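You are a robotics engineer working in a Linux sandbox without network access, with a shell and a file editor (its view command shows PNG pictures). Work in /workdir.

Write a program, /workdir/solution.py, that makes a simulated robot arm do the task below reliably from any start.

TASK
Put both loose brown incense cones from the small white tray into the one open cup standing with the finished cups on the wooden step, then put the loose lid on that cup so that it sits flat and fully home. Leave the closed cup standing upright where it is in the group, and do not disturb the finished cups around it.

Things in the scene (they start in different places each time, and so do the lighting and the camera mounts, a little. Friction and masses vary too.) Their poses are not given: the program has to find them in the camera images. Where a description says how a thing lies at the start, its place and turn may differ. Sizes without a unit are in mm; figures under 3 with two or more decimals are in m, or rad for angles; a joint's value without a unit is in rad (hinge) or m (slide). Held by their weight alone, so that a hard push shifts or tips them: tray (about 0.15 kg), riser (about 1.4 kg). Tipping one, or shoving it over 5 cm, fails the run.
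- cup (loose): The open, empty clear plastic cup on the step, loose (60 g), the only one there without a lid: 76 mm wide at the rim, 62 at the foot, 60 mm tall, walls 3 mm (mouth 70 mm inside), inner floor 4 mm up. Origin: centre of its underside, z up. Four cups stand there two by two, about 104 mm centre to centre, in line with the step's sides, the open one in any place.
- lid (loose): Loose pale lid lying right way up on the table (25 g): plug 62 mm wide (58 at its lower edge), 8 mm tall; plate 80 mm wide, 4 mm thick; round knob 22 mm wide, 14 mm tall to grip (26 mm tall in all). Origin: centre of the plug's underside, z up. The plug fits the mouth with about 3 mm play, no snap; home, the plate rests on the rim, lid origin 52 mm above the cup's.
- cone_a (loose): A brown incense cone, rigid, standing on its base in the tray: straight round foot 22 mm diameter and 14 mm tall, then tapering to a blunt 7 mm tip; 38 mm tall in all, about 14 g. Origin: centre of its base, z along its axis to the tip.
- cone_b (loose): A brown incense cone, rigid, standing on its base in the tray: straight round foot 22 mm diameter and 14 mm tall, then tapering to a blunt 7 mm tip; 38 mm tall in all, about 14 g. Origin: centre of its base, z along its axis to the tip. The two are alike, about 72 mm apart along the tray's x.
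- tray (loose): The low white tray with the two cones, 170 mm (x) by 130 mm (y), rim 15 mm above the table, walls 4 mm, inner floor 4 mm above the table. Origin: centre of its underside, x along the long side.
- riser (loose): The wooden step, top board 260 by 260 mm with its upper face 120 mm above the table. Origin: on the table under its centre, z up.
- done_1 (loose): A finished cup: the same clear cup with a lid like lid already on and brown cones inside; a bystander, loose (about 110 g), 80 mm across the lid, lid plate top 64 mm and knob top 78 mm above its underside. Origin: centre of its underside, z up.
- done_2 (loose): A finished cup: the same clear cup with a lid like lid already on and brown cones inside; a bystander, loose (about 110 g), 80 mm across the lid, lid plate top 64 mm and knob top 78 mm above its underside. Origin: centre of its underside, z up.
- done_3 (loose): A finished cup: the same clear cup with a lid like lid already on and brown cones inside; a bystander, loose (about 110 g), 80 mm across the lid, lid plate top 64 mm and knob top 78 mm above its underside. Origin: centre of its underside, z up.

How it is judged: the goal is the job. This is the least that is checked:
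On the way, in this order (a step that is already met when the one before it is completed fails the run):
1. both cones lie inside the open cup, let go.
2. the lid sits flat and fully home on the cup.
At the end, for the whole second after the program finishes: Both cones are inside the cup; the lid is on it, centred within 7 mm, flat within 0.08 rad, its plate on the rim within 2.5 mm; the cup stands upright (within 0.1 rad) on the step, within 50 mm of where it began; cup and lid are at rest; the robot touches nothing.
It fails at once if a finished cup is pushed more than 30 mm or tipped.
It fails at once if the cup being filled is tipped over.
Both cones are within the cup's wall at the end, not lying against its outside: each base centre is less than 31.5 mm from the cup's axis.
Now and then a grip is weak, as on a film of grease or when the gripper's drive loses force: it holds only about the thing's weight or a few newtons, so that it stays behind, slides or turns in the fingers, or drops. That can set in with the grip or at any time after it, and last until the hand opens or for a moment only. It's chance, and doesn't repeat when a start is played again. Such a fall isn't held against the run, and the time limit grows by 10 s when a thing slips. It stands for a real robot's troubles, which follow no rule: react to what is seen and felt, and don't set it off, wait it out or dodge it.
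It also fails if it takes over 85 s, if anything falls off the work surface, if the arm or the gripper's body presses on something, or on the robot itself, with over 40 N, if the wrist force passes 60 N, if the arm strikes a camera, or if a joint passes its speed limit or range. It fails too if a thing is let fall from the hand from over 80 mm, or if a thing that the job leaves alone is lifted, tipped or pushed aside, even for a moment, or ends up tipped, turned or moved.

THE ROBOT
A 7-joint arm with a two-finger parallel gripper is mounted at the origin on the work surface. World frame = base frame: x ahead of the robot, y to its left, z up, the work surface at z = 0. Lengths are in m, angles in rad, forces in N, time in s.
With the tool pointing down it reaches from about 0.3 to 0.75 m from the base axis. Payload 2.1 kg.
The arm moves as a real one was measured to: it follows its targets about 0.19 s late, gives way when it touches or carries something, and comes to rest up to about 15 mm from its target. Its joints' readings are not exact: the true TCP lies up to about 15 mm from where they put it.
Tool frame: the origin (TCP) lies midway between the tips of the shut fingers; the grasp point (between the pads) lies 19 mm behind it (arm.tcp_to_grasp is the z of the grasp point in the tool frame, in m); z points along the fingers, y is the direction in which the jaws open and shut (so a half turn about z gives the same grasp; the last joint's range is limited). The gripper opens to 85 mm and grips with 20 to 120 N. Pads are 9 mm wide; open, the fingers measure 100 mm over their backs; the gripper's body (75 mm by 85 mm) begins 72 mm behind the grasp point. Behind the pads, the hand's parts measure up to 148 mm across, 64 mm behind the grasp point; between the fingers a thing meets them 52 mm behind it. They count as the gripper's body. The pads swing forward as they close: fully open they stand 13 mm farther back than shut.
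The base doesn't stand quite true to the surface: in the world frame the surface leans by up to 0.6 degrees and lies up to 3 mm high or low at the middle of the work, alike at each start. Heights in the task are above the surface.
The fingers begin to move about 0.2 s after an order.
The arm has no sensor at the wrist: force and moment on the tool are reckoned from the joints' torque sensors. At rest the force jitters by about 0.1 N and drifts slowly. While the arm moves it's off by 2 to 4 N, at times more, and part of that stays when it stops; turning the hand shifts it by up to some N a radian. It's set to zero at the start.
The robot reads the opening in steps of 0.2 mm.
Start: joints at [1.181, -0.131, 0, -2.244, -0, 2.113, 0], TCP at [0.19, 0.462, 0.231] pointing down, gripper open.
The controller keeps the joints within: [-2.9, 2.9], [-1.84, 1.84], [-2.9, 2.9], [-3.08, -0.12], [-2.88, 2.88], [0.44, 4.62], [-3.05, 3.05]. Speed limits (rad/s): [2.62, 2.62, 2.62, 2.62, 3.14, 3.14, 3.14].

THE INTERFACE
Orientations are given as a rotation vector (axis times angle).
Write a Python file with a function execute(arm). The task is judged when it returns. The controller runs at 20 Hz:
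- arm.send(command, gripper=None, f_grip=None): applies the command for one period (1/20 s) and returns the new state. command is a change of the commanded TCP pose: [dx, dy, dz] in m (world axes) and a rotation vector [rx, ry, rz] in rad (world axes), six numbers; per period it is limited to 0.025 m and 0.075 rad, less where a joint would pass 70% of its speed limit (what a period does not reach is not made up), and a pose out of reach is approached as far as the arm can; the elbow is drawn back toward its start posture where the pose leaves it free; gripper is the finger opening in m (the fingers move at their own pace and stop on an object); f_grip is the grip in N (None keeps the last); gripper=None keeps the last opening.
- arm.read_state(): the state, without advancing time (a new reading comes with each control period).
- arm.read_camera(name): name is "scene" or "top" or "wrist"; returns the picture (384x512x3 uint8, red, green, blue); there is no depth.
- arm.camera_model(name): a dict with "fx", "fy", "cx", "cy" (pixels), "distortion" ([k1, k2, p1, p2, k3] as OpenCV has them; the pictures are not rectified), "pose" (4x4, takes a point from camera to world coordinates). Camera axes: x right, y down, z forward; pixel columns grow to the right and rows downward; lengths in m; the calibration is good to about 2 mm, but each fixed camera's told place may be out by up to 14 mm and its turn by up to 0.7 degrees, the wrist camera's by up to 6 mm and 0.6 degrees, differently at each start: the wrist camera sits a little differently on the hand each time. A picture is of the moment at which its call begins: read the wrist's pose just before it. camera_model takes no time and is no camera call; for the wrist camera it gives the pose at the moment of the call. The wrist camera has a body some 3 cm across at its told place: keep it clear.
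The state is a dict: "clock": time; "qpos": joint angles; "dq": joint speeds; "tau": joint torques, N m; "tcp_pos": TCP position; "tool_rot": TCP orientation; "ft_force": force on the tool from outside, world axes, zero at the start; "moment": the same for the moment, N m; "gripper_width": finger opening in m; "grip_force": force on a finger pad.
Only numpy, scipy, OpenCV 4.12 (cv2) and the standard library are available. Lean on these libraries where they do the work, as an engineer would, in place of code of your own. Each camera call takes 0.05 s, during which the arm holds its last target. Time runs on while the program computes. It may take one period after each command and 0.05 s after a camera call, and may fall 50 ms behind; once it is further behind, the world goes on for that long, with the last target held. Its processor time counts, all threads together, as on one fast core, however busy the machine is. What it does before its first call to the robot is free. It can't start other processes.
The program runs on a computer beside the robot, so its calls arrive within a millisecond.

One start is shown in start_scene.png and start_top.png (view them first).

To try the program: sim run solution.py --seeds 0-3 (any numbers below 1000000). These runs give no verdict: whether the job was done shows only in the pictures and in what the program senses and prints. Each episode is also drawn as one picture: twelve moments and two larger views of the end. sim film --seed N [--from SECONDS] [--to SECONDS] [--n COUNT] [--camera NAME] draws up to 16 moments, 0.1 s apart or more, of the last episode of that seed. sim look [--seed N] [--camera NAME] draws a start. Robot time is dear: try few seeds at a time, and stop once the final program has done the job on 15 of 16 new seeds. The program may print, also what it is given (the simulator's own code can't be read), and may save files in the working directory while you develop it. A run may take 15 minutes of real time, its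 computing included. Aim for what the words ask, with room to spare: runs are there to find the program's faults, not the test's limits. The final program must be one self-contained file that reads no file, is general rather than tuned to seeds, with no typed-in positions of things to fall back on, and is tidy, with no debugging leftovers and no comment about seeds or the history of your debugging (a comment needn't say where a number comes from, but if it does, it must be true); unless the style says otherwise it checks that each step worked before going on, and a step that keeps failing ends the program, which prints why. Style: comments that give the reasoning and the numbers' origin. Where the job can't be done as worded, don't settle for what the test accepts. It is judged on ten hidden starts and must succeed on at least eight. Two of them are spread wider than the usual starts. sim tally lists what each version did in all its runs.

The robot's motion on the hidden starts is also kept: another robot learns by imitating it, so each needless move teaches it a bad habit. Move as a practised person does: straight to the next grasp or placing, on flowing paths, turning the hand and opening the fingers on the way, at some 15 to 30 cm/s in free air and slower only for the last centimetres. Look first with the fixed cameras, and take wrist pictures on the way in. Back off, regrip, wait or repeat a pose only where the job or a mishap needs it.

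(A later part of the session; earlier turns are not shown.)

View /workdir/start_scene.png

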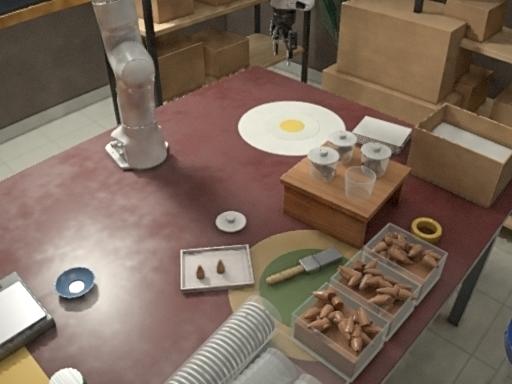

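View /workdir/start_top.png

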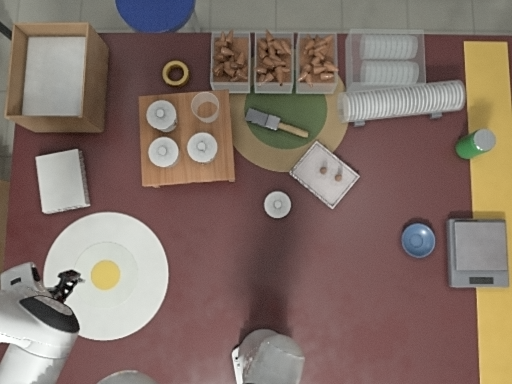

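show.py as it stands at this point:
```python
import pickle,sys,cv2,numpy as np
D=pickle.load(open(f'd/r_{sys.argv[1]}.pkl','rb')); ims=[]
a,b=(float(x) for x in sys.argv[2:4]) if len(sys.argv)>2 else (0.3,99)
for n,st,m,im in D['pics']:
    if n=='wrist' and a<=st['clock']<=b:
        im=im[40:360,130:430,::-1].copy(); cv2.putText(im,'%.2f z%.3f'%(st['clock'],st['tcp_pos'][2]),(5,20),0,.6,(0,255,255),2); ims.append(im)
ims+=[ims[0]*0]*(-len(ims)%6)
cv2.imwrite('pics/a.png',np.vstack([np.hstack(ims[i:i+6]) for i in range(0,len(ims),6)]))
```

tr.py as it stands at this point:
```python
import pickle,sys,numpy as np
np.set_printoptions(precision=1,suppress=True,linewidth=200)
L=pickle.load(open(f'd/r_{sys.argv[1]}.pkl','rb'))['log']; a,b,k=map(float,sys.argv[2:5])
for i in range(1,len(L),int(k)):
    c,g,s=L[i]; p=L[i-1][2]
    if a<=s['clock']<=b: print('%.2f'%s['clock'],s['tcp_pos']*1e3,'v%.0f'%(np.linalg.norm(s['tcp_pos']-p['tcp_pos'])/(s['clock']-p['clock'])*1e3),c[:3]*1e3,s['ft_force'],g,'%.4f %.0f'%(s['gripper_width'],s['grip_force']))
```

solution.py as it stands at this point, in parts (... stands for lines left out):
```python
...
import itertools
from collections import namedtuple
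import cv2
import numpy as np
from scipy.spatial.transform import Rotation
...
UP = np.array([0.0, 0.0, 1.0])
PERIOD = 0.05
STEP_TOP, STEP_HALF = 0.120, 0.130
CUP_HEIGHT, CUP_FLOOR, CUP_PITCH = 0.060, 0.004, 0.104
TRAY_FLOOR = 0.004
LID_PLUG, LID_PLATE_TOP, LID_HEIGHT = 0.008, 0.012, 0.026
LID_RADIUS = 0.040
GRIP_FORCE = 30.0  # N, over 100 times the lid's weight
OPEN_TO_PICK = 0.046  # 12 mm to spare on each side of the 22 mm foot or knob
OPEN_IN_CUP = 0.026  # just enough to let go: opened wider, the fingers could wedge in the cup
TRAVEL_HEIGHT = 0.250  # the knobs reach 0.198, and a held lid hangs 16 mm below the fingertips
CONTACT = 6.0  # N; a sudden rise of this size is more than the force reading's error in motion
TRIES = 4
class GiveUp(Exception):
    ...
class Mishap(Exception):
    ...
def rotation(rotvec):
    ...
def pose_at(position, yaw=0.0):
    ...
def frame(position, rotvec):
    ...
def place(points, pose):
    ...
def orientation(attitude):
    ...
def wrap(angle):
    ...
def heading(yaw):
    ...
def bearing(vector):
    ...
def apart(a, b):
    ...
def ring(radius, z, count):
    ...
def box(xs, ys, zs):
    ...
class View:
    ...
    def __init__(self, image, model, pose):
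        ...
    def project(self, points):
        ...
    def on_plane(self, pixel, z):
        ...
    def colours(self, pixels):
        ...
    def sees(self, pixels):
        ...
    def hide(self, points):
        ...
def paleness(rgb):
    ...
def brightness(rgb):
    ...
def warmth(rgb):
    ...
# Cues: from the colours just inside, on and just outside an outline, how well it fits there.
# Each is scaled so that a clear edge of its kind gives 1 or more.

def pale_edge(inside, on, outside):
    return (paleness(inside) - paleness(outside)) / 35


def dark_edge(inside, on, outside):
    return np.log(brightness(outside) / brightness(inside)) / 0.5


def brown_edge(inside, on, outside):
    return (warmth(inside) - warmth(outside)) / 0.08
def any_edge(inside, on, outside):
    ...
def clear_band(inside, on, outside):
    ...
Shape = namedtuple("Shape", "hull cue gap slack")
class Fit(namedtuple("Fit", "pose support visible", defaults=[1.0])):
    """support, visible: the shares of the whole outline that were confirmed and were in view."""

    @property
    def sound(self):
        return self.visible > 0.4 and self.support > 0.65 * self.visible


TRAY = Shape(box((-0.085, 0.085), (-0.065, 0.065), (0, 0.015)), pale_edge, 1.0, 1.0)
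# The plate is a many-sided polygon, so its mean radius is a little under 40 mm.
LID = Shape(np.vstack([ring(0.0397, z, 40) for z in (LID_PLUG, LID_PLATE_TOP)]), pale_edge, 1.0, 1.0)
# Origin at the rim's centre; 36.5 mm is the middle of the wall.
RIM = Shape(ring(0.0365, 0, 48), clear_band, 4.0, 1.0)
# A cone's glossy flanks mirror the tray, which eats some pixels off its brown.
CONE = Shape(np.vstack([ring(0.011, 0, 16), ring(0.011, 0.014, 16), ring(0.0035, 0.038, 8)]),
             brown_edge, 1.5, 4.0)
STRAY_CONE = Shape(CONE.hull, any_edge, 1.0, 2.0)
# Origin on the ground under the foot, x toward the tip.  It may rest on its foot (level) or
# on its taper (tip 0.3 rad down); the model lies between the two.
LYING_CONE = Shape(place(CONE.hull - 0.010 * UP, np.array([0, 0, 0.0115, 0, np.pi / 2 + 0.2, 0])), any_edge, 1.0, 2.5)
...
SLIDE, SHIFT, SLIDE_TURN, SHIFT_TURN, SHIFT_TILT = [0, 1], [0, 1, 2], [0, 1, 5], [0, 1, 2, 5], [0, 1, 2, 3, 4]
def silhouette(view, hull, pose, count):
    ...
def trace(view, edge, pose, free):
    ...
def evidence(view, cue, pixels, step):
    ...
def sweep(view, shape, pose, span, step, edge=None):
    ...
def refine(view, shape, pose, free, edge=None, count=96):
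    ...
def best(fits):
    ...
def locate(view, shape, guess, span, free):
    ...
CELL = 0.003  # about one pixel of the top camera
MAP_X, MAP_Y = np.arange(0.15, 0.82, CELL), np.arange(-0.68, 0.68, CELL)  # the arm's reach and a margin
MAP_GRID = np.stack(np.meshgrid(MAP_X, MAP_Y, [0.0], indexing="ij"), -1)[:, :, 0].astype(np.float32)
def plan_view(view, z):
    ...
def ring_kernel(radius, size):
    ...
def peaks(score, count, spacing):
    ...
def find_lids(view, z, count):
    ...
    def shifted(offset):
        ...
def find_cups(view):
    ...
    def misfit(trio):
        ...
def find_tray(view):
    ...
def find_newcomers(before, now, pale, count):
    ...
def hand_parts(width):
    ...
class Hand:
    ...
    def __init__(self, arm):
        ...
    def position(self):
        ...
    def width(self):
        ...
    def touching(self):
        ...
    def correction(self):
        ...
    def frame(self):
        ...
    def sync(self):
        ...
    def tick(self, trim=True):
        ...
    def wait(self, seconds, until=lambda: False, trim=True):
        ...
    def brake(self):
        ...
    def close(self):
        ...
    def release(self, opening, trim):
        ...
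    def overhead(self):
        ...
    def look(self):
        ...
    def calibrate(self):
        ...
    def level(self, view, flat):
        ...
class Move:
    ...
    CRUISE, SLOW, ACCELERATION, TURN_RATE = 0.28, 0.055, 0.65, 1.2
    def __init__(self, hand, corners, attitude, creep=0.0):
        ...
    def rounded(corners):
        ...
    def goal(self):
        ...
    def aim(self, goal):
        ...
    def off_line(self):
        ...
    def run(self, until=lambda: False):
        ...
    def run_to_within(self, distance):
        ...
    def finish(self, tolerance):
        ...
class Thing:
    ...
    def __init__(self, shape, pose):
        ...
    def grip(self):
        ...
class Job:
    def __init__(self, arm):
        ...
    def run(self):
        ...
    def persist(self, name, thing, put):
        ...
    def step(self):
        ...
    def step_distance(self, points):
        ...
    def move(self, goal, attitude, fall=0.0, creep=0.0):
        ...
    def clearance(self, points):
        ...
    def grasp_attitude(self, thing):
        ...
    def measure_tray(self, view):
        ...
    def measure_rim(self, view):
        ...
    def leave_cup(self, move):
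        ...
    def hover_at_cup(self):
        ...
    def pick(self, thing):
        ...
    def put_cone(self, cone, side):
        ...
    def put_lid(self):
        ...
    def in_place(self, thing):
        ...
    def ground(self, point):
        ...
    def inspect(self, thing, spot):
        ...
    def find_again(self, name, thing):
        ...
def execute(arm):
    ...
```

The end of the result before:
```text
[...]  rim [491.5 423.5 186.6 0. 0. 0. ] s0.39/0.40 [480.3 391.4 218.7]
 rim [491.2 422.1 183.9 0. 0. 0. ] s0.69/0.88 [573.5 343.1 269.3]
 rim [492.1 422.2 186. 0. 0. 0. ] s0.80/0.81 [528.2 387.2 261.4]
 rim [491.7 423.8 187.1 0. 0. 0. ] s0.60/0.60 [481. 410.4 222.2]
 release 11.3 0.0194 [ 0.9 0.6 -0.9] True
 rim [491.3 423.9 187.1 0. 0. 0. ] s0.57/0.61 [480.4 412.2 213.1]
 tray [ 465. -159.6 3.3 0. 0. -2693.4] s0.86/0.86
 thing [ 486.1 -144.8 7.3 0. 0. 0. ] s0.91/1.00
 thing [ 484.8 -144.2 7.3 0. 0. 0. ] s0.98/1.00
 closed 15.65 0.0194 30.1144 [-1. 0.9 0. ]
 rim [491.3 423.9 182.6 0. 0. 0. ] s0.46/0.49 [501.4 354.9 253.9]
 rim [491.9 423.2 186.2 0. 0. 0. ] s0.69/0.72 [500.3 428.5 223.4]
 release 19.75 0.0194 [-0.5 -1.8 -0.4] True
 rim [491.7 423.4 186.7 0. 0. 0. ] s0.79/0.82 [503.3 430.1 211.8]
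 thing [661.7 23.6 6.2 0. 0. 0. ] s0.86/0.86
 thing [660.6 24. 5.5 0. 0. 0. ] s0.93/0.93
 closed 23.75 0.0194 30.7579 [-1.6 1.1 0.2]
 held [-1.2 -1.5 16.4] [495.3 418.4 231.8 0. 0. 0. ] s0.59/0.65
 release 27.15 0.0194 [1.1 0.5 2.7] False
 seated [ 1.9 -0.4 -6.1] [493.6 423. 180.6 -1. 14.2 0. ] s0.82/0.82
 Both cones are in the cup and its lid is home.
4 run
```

```bash
cd /workdir; python3 show.py 2
```

View /workdir/pics/a.png

```bash
cd /workdir; python3 tr.py 3 2.7 8.6 2
```

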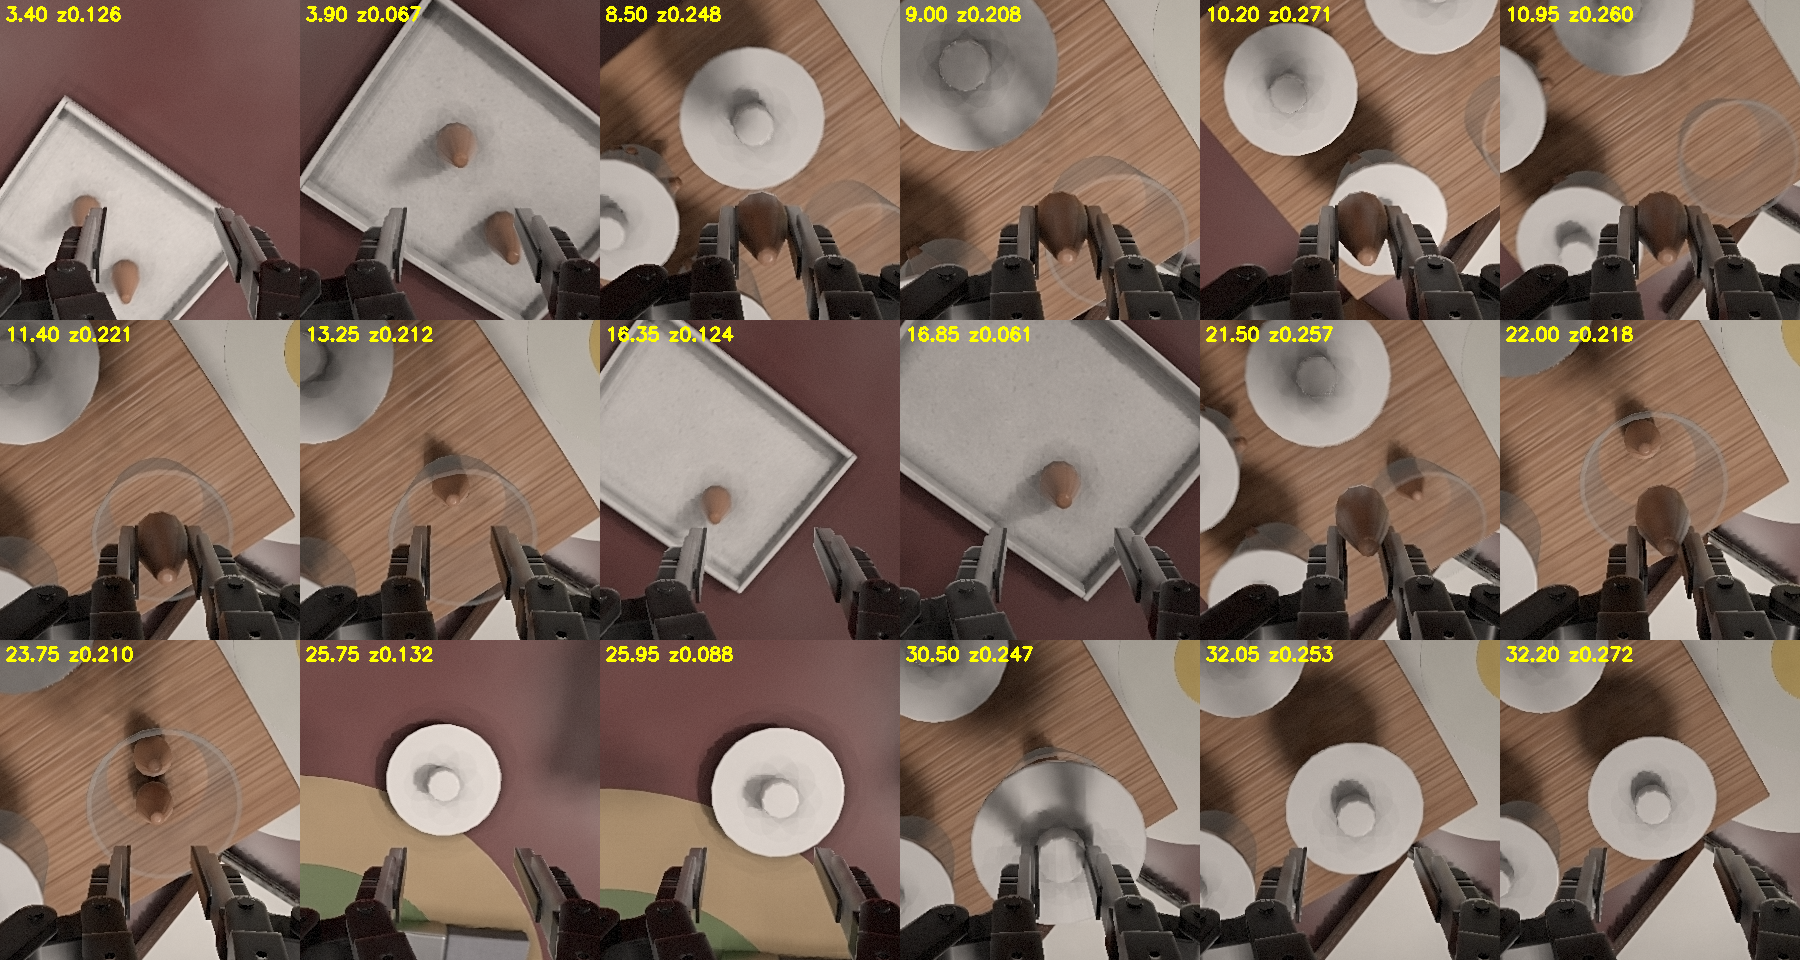

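```text
2.75 [480.5 -27.1 176.9] v270 [  6.2 -11.   -6.7] [ 0.5 -2.4 -2.1] 0.046 0.0460 0
2.85 [492.5 -47.1 164.1] v265 [ 4.1 -8.6 -6.7] [ 0.9 -1.9 -0.6] 0.046 0.0460 0
2.95 [503.9 -67.1 151.5] v260 [ 3.1 -7.  -7.8] [ 0.1 -2.2 -2.1] 0.046 0.0460 0
3.05 [513.4 -85.8 138. ] v246 [ 2.1 -5.  -8.5] [ 0.3 -2.5 -0.4] 0.046 0.0460 0
3.20 [ 522.5 -108.3  115.5] v200 [ 3.8 -2.1 -8.2] [ 0.8 -3.6 -1.5] 0.046 0.0460 0
3.30 [ 526.  -116.7  102.4] v149 [ 2.1  0.1 -9. ] [-0.7 -4.  -1.7] 0.046 0.0460 0
3.40 [ 532.9 -118.4   89.3] v155 [-0.1  0.4 -9.8] [-0.8 -4.1 -0.9] 0.046 0.0460 0
3.55 [ 539.9 -116.    63.8] v183 [-2.  -0.4 -6.5] [-0.7 -1.7 -1.3] 0.046 0.0460 0
3.65 [ 539.8 -115.4   47.1] v158 [-1.4  0.  -2.6] [-1.  -3.3 -1.6] 0.046 0.0460 0
3.75 [ 538.8 -116.3   34.6] v113 [-0.6  0.4 -1.7] [ 0.2 -0.7 -2. ] 0.046 0.0460 0
3.85 [ 538.  -117.5   27.2] v63 [-0.4  0.6 -2.1] [-1.2 -1.9 -2.3] 0.046 0.0460 0
3.95 [ 538.1 -117.7   23.6] v29 [-0.4  0.4 -2.6] [ 0.  -1.5 -1.9] 0.046 0.0460 0
4.05 [ 538.7 -116.8   21.3] v26 [-0.7  0.2 -1.4] [-0.5 -2.  -1.6] 0.046 0.0460 0
4.15 [ 538.9 -115.7   18.5] v32 [-0.7 -0.  -0.3] [-0.5 -2.7 -1.2] 0.0 0.0460 0
4.25 [ 538.  -114.6   15.6] v31 [-0.3 -0.1 -0.2] [-0.1 -2.1 -1. ] 0.0 0.0460 0
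4.35 [ 537.1 -114.    13.6] v20 [ 0.  -0.2 -0.1] [-1.3 -2.7 -1.5] 0.0 0.0326 0
4.45 [ 536.8 -113.9   13. ] v2 [-0.1  0.   0.1] [-1.2 -2.9  0.4] 0.0 0.0196 30
4.55 [ 537.2 -114.1   13. ] v2 [-0.5 -0.2  2.8] [-2.7 -3.   4.4] 0.0 0.0196 30
4.65 [ 537.2 -114.2   13.1] v2 [-0.8 -0.   6.7] [-1.8 -2.6 -0.4] 0.0 0.0196 30
4.75 [ 537.8 -115.1   14.5] v27 [-1.1  0.7  9.3] [-1.4 -2.5 -2.2] 0.0 0.0196 29
4.85 [ 539.8 -116.5   21.2] v87 [-3.3  5.1 10.9] [-0.6 -1.9 -2.2] 0.0 0.0196 29
4.95 [ 540.5 -115.3   35.2] v160 [-4.9  8.8 12.2] [-0.7 -4.  -3.6] 0.0 0.0196 29
5.05 [ 538.7 -108.    55.8] v240 [-4.7  9.8 10.8] [ 2.1 -3.8 -2.8] 0.0 0.0196 29
5.15 [533.8 -93.2  80.6] v309 [-4.2  9.9  9.4] [ 0.  -4.  -2.8] 0.0 0.0196 29
5.25 [526.5 -72.3 106. ] v343 [-3.6  9.4  8.7] [-0.2 -2.5 -1.5] 0.0 0.0196 29
5.35 [517.6 -49.  128.9] v335 [-3.1  8.9  8.2] [ 0.1 -2.8 -2.2] 0.0 0.0196 29
5.45 [508.1 -26.9 148.7] v302 [-2.5  8.9  8.3] [ 1.4 -3.  -0.9] 0.0 0.0196 29
5.55 [499.4  -7.2 165.9] v268 [-2.1  9.3  8.5] [ 0.5 -2.2 -1.4] 0.0 0.0196 29
5.65 [492.2  11.  182.3] v253 [-2.   9.9  8.5] [ 0.8 -1.9 -2.4] 0.0 0.0196 29
5.75 [485.5  29.5 198. ] v253 [-2.2 11.1  7.1] [ 0.7 -3.1 -1.3] 0.0 0.0196 29
5.85 [478.6  49.  213. ] v256 [-1.4 10.7  5. ] [-0.3 -3.  -2.5] 0.0 0.0196 29
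5.95 [472.7  69.6 227.1] v256 [-1.7 11.9  3.7] [ 1.5 -3.  -2.3] 0.0 0.0196 29
6.05 [467.9  91.  239. ] v249 [-2.6 13.5  1.9] [ 0.3 -1.4 -0.5] 0.0 0.0196 29
6.15 [463.6 113.6 247.5] v245 [-2.5 12.  -0.2] [ 0.8 -2.2  0.4] 0.0 0.0196 29
6.25 [458.8 137.6 252. ] v250 [-2.4 10.1 -1.9] [ 1.6 -2.4 -0.6] 0.0 0.0196 29
6.40 [448.8 170.9 252.6] v225 [ 0.4  9.5 -2.8] [-0.8 -0.6 -1.3] 0.0 0.0196 29
6.50 [442.8 185.6 250.1] v144 [ 1.1  7.1 -4.9] [-0.2 -0.9 -1.1] 0.0 0.0196 29
6.60 [439.9 197.3 246.1] v127 [ 0.8  4.5 -7.7] [ 0.6 -1.  -0.1] 0.0 0.0196 29
6.70 [440.5 209.  238.3] v147 [ 0.   1.2 -6.5] [ 0.2 -1.4 -0.5] 0.0 0.0196 29
6.80 [442.2 218.4 225.7] v160 [-0.8 -0.1 -3. ] [-1.  -1.2 -2.1] 0.0 0.0196 29
6.95 [444.6 225.  206.9] v113 [-0.8 -0.1 -2.8] [-0.3 -1.9 -2.6] 0.0 0.0196 29
7.05 [445.7 226.  199.5] v65 [-0.8 -0.3 -2.5] [ 0.3 -2.6 -1.5] 0.0 0.0196 29
7.15 [445.7 226.3 194.9] v42 [-0.8 -0.6 -2. ] [ 0.7 -2.5 -2.1] 0.0 0.0196 29
7.25 [444.5 226.1 191.3] v37 [-0.5 -0.6 -2.1] [ 1.1 -2.5 -1.2] 0.0 0.0196 29
7.35 [443.1 225.5 187.8] v39 [-0.1 -0.5 -2.7] [-0.2 -2.1 -2. ] 0.0 0.0196 29
7.45 [441.8 224.6 183.9] v43 [ 0.  -0.3 -2.8] [-1.3 -1.8 -2.1] 0.0 0.0196 29
7.55 [440.9 223.5 179.5] v48 [ 0.2 -0.1 -2.9] [ 0.4 -2.2 -2.2] 0.0 0.0196 29
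7.65 [440.4 222.8 174.4] v53 [ 0.1 -0.  -2.1] [ 1.2 -2.  -1.2] 0.0 0.0196 29
7.75 [440.2 222.5 168.8] v56 [-0.1 -0.2  0. ] [ 0.3 -1.4 -1.9] 0.026 0.0196 29
7.85 [440.  222.4 164.1] v43 [ 0.1 -0.1  0. ] [ 0.5 -1.7 -1.9] 0.026 0.0196 29
7.95 [440.  222.4 161.7] v18 [-0.2 -0.1  0.1] [ 0.9 -1.8 -1.8] 0.026 0.0251 0
8.05 [440.1 222.4 161.3] v1 [-0.1 -0.2  3. ] [ 0.6 -1.6 -1.3] 0.026 0.0260 0
8.15 [440.2 222.4 161.4] v1 [-0.5 -0.3  6.8] [ 0.4 -1.7 -1.9] 0.026 0.0260 0
8.25 [441.  222.7 163.2] v32 [-0.8 -0.4 10.9] [ 0.6 -1.7 -3. ] 0.026 0.0260 0
8.35 [442.3 223.  171.3] v101 [-0.5 -0.7  9.9] [ 0.5 -2.1 -3. ] 0.026 0.0260 0
8.45 [442.8 222.5 187.8] v185 [ 1.2 -2.8  7.9] [-1.  -1.6 -3.1] 0.026 0.0260 0
8.55 [443.7 220.9 209.3] v222 [ 2.6 -4.8  4.9] [-0.1 -1.1 -2.3] 0.026 0.0260 0
```

```bash
cd /workdir; python3 - <<'E'
s=open('work.py').read()
s=s.replace('''def dark_edge(''','''def white_edge(inside, on, outside):
    """Pale against darker and more coloured: a white thing's own grey shading counts for less."""
    colour = [np.ptp(rgb, axis=-1) / brightness(rgb) for rgb in (inside, outside)]
    return 0.4 * pale_edge(inside, on, outside) + (colour[1] - colour[0]) / 0.25


def dark_edge(''').replace("(0, 0.015)), pale_edge","(0, 0.015)), white_edge").replace("ring(0.0365, 0, 48)","ring(0.0362, 0, 48)")
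open('work.py','w').write(s)
E
cat > off.py <<'E'
import pickle,numpy as np,time,glob,cv2
import work as W
from work import *
W.debug=lambda *a:None
np.set_printoptions(precision=1,suppress=True,linewidth=200)
class A:
    def __init__(s,pics): s.P={}; s.all=pics; [s.set(p) for p in pics[:2]]
    def set(s,p): s.P[p[0]]=p; s.st=p[1]
    def read_state(s): return s.st
    def camera_model(s,n): return s.P[n][2]
    def read_camera(s,n): return s.P[n][3]
def job(seed):
    D=pickle.load(open(f'd/r_{seed}.pkl','rb')); a=A(D['pics']); return Job(a),a,D
E
cat > t12.py <<'E'
from off import *
for seed in range(6):
    j,a,D=job(seed)
    for p in D['pics'][2:]:
        if p[0]!='wrist' or apart(p[1]['tcp_pos'],j.tray)>.11: continue
        a.set(p); v=j.hand.look(); t=time.time()
        f=locate(v,TRAY,j.tray+pose_at(.003*UP),.05,SHIFT_TURN); t=time.time()-t; g=refine(v,TRAY,f.pose,list(range(6)),count=160)
        e=rotation(-bearing(j.hand.position)*UP)@np.cross(rotation(g.pose[3:])[:,2],UP)
        print(seed,'%.3f'%p[1]['tcp_pos'][2],f.pose[:3]*1e3,'%.2f/%.2f'%f[1:],g.pose[2].round(4),np.degrees(e[:2]),'%.2f %.3f'%(g.support,t))
E
python3 t12.py
```

```text
0 0.140 [ 540.9 -183.7    4.5] 0.68/0.73 0.0054 [1.4 0.7] 0.73 0.019
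0 0.105 [ 539.5 -183.     3.9] 0.71/0.77 0.0042 [1.4 0.5] 0.74 0.017
0 0.059 [ 544.9 -177.2    4.2] 0.36/0.62 0.0036 [1.3 0.2] 0.35 0.017
0 0.144 [ 541.  -185.5    7. ] 0.77/0.82 0.0059 [1.6 0.7] 0.82 0.016
0 0.108 [ 539.4 -184.9    5.2] 0.82/0.90 0.0044 [1.7 0.7] 0.89 0.018
0 0.067 [ 546.4 -178.4    4.8] 0.43/0.78 0.0034 [1.9 1. ] 0.43 0.017
1 0.155 [ 576.8 -134.3    5.3] 0.71/0.72 0.0053 [1.1 0.7] 0.69 0.016
1 0.097 [ 574.6 -132.8    4.4] 0.56/0.60 0.0048 [-0.2 -0.9] 0.56 0.016
1 0.065 [ 584.3 -129.4    4.3] 0.49/0.53 0.0035 [1.1 0.4] 0.42 0.017
2 0.126 [ 413.5 -391.3    3.8] 0.56/0.65 0.0051 [ 1.3 -0. ] 0.59 0.019
2 0.067 [ 419.9 -388.9    3.8] 0.50/0.80 0.0025 [1.4 1.2] 0.51 0.018
2 0.124 [ 420.8 -388.4    4. ] 0.73/0.93 0.0048 [2.2 0.7] 0.92 0.017
2 0.061 [ 420.1 -387.6    3.4] 0.74/0.74 0.0032 [1.  0.5] 0.76 0.018
3 0.138 [ 583.5 -107.9    0.3] 0.49/0.65 0.0028 [ 1.6 -0.8] 0.62 0.017
3 0.082 [ 582.  -118.6   -5.5] 0.41/0.55 -0.0048 [-3.8 -5.1] 0.39 0.018
3 0.138 [ 580.  -111.6    4.4] 0.85/0.85 0.0041 [1.2 0.6] 0.86 0.016
3 0.078 [ 579.5 -109.9    2.7] 0.55/0.61 0.003 [1.4 0.7] 0.62 0.016
4 0.129 [ 480.3 -147.     4.4] 0.51/0.62 0.0043 [-0.1 -0.4] 0.51 0.021
4 0.081 [ 478.1 -146.5    2.8] 0.70/0.77 0.0028 [0.2 0.3] 0.68 0.021
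4 0.137 [ 480.3 -149.2    4.8] 0.84/0.84 0.0046 [0.7 0.5] 0.84 0.016
4 0.078 [ 478.8 -147.5    3.8] 0.72/0.72 0.0034 [0.8 0.7] 0.73 0.021
5 0.136 [ 465.3 -159.6    3.8] 0.55/0.67 0.0042 [0.9 0.4] 0.55 0.019
5 0.079 [ 463.6 -158.     1.8] 0.52/0.67 0.0043 [-0.9 -4.1] 0.55 0.018
5 0.136 [ 465.2 -161.6    4.7] 0.86/0.86 0.0044 [0.7 0.7] 0.86 0.022
5 0.082 [ 469.5 -171.6    3.8] 0.56/0.79 0.0031 [-0.3  1.6] 0.57 0.023
```

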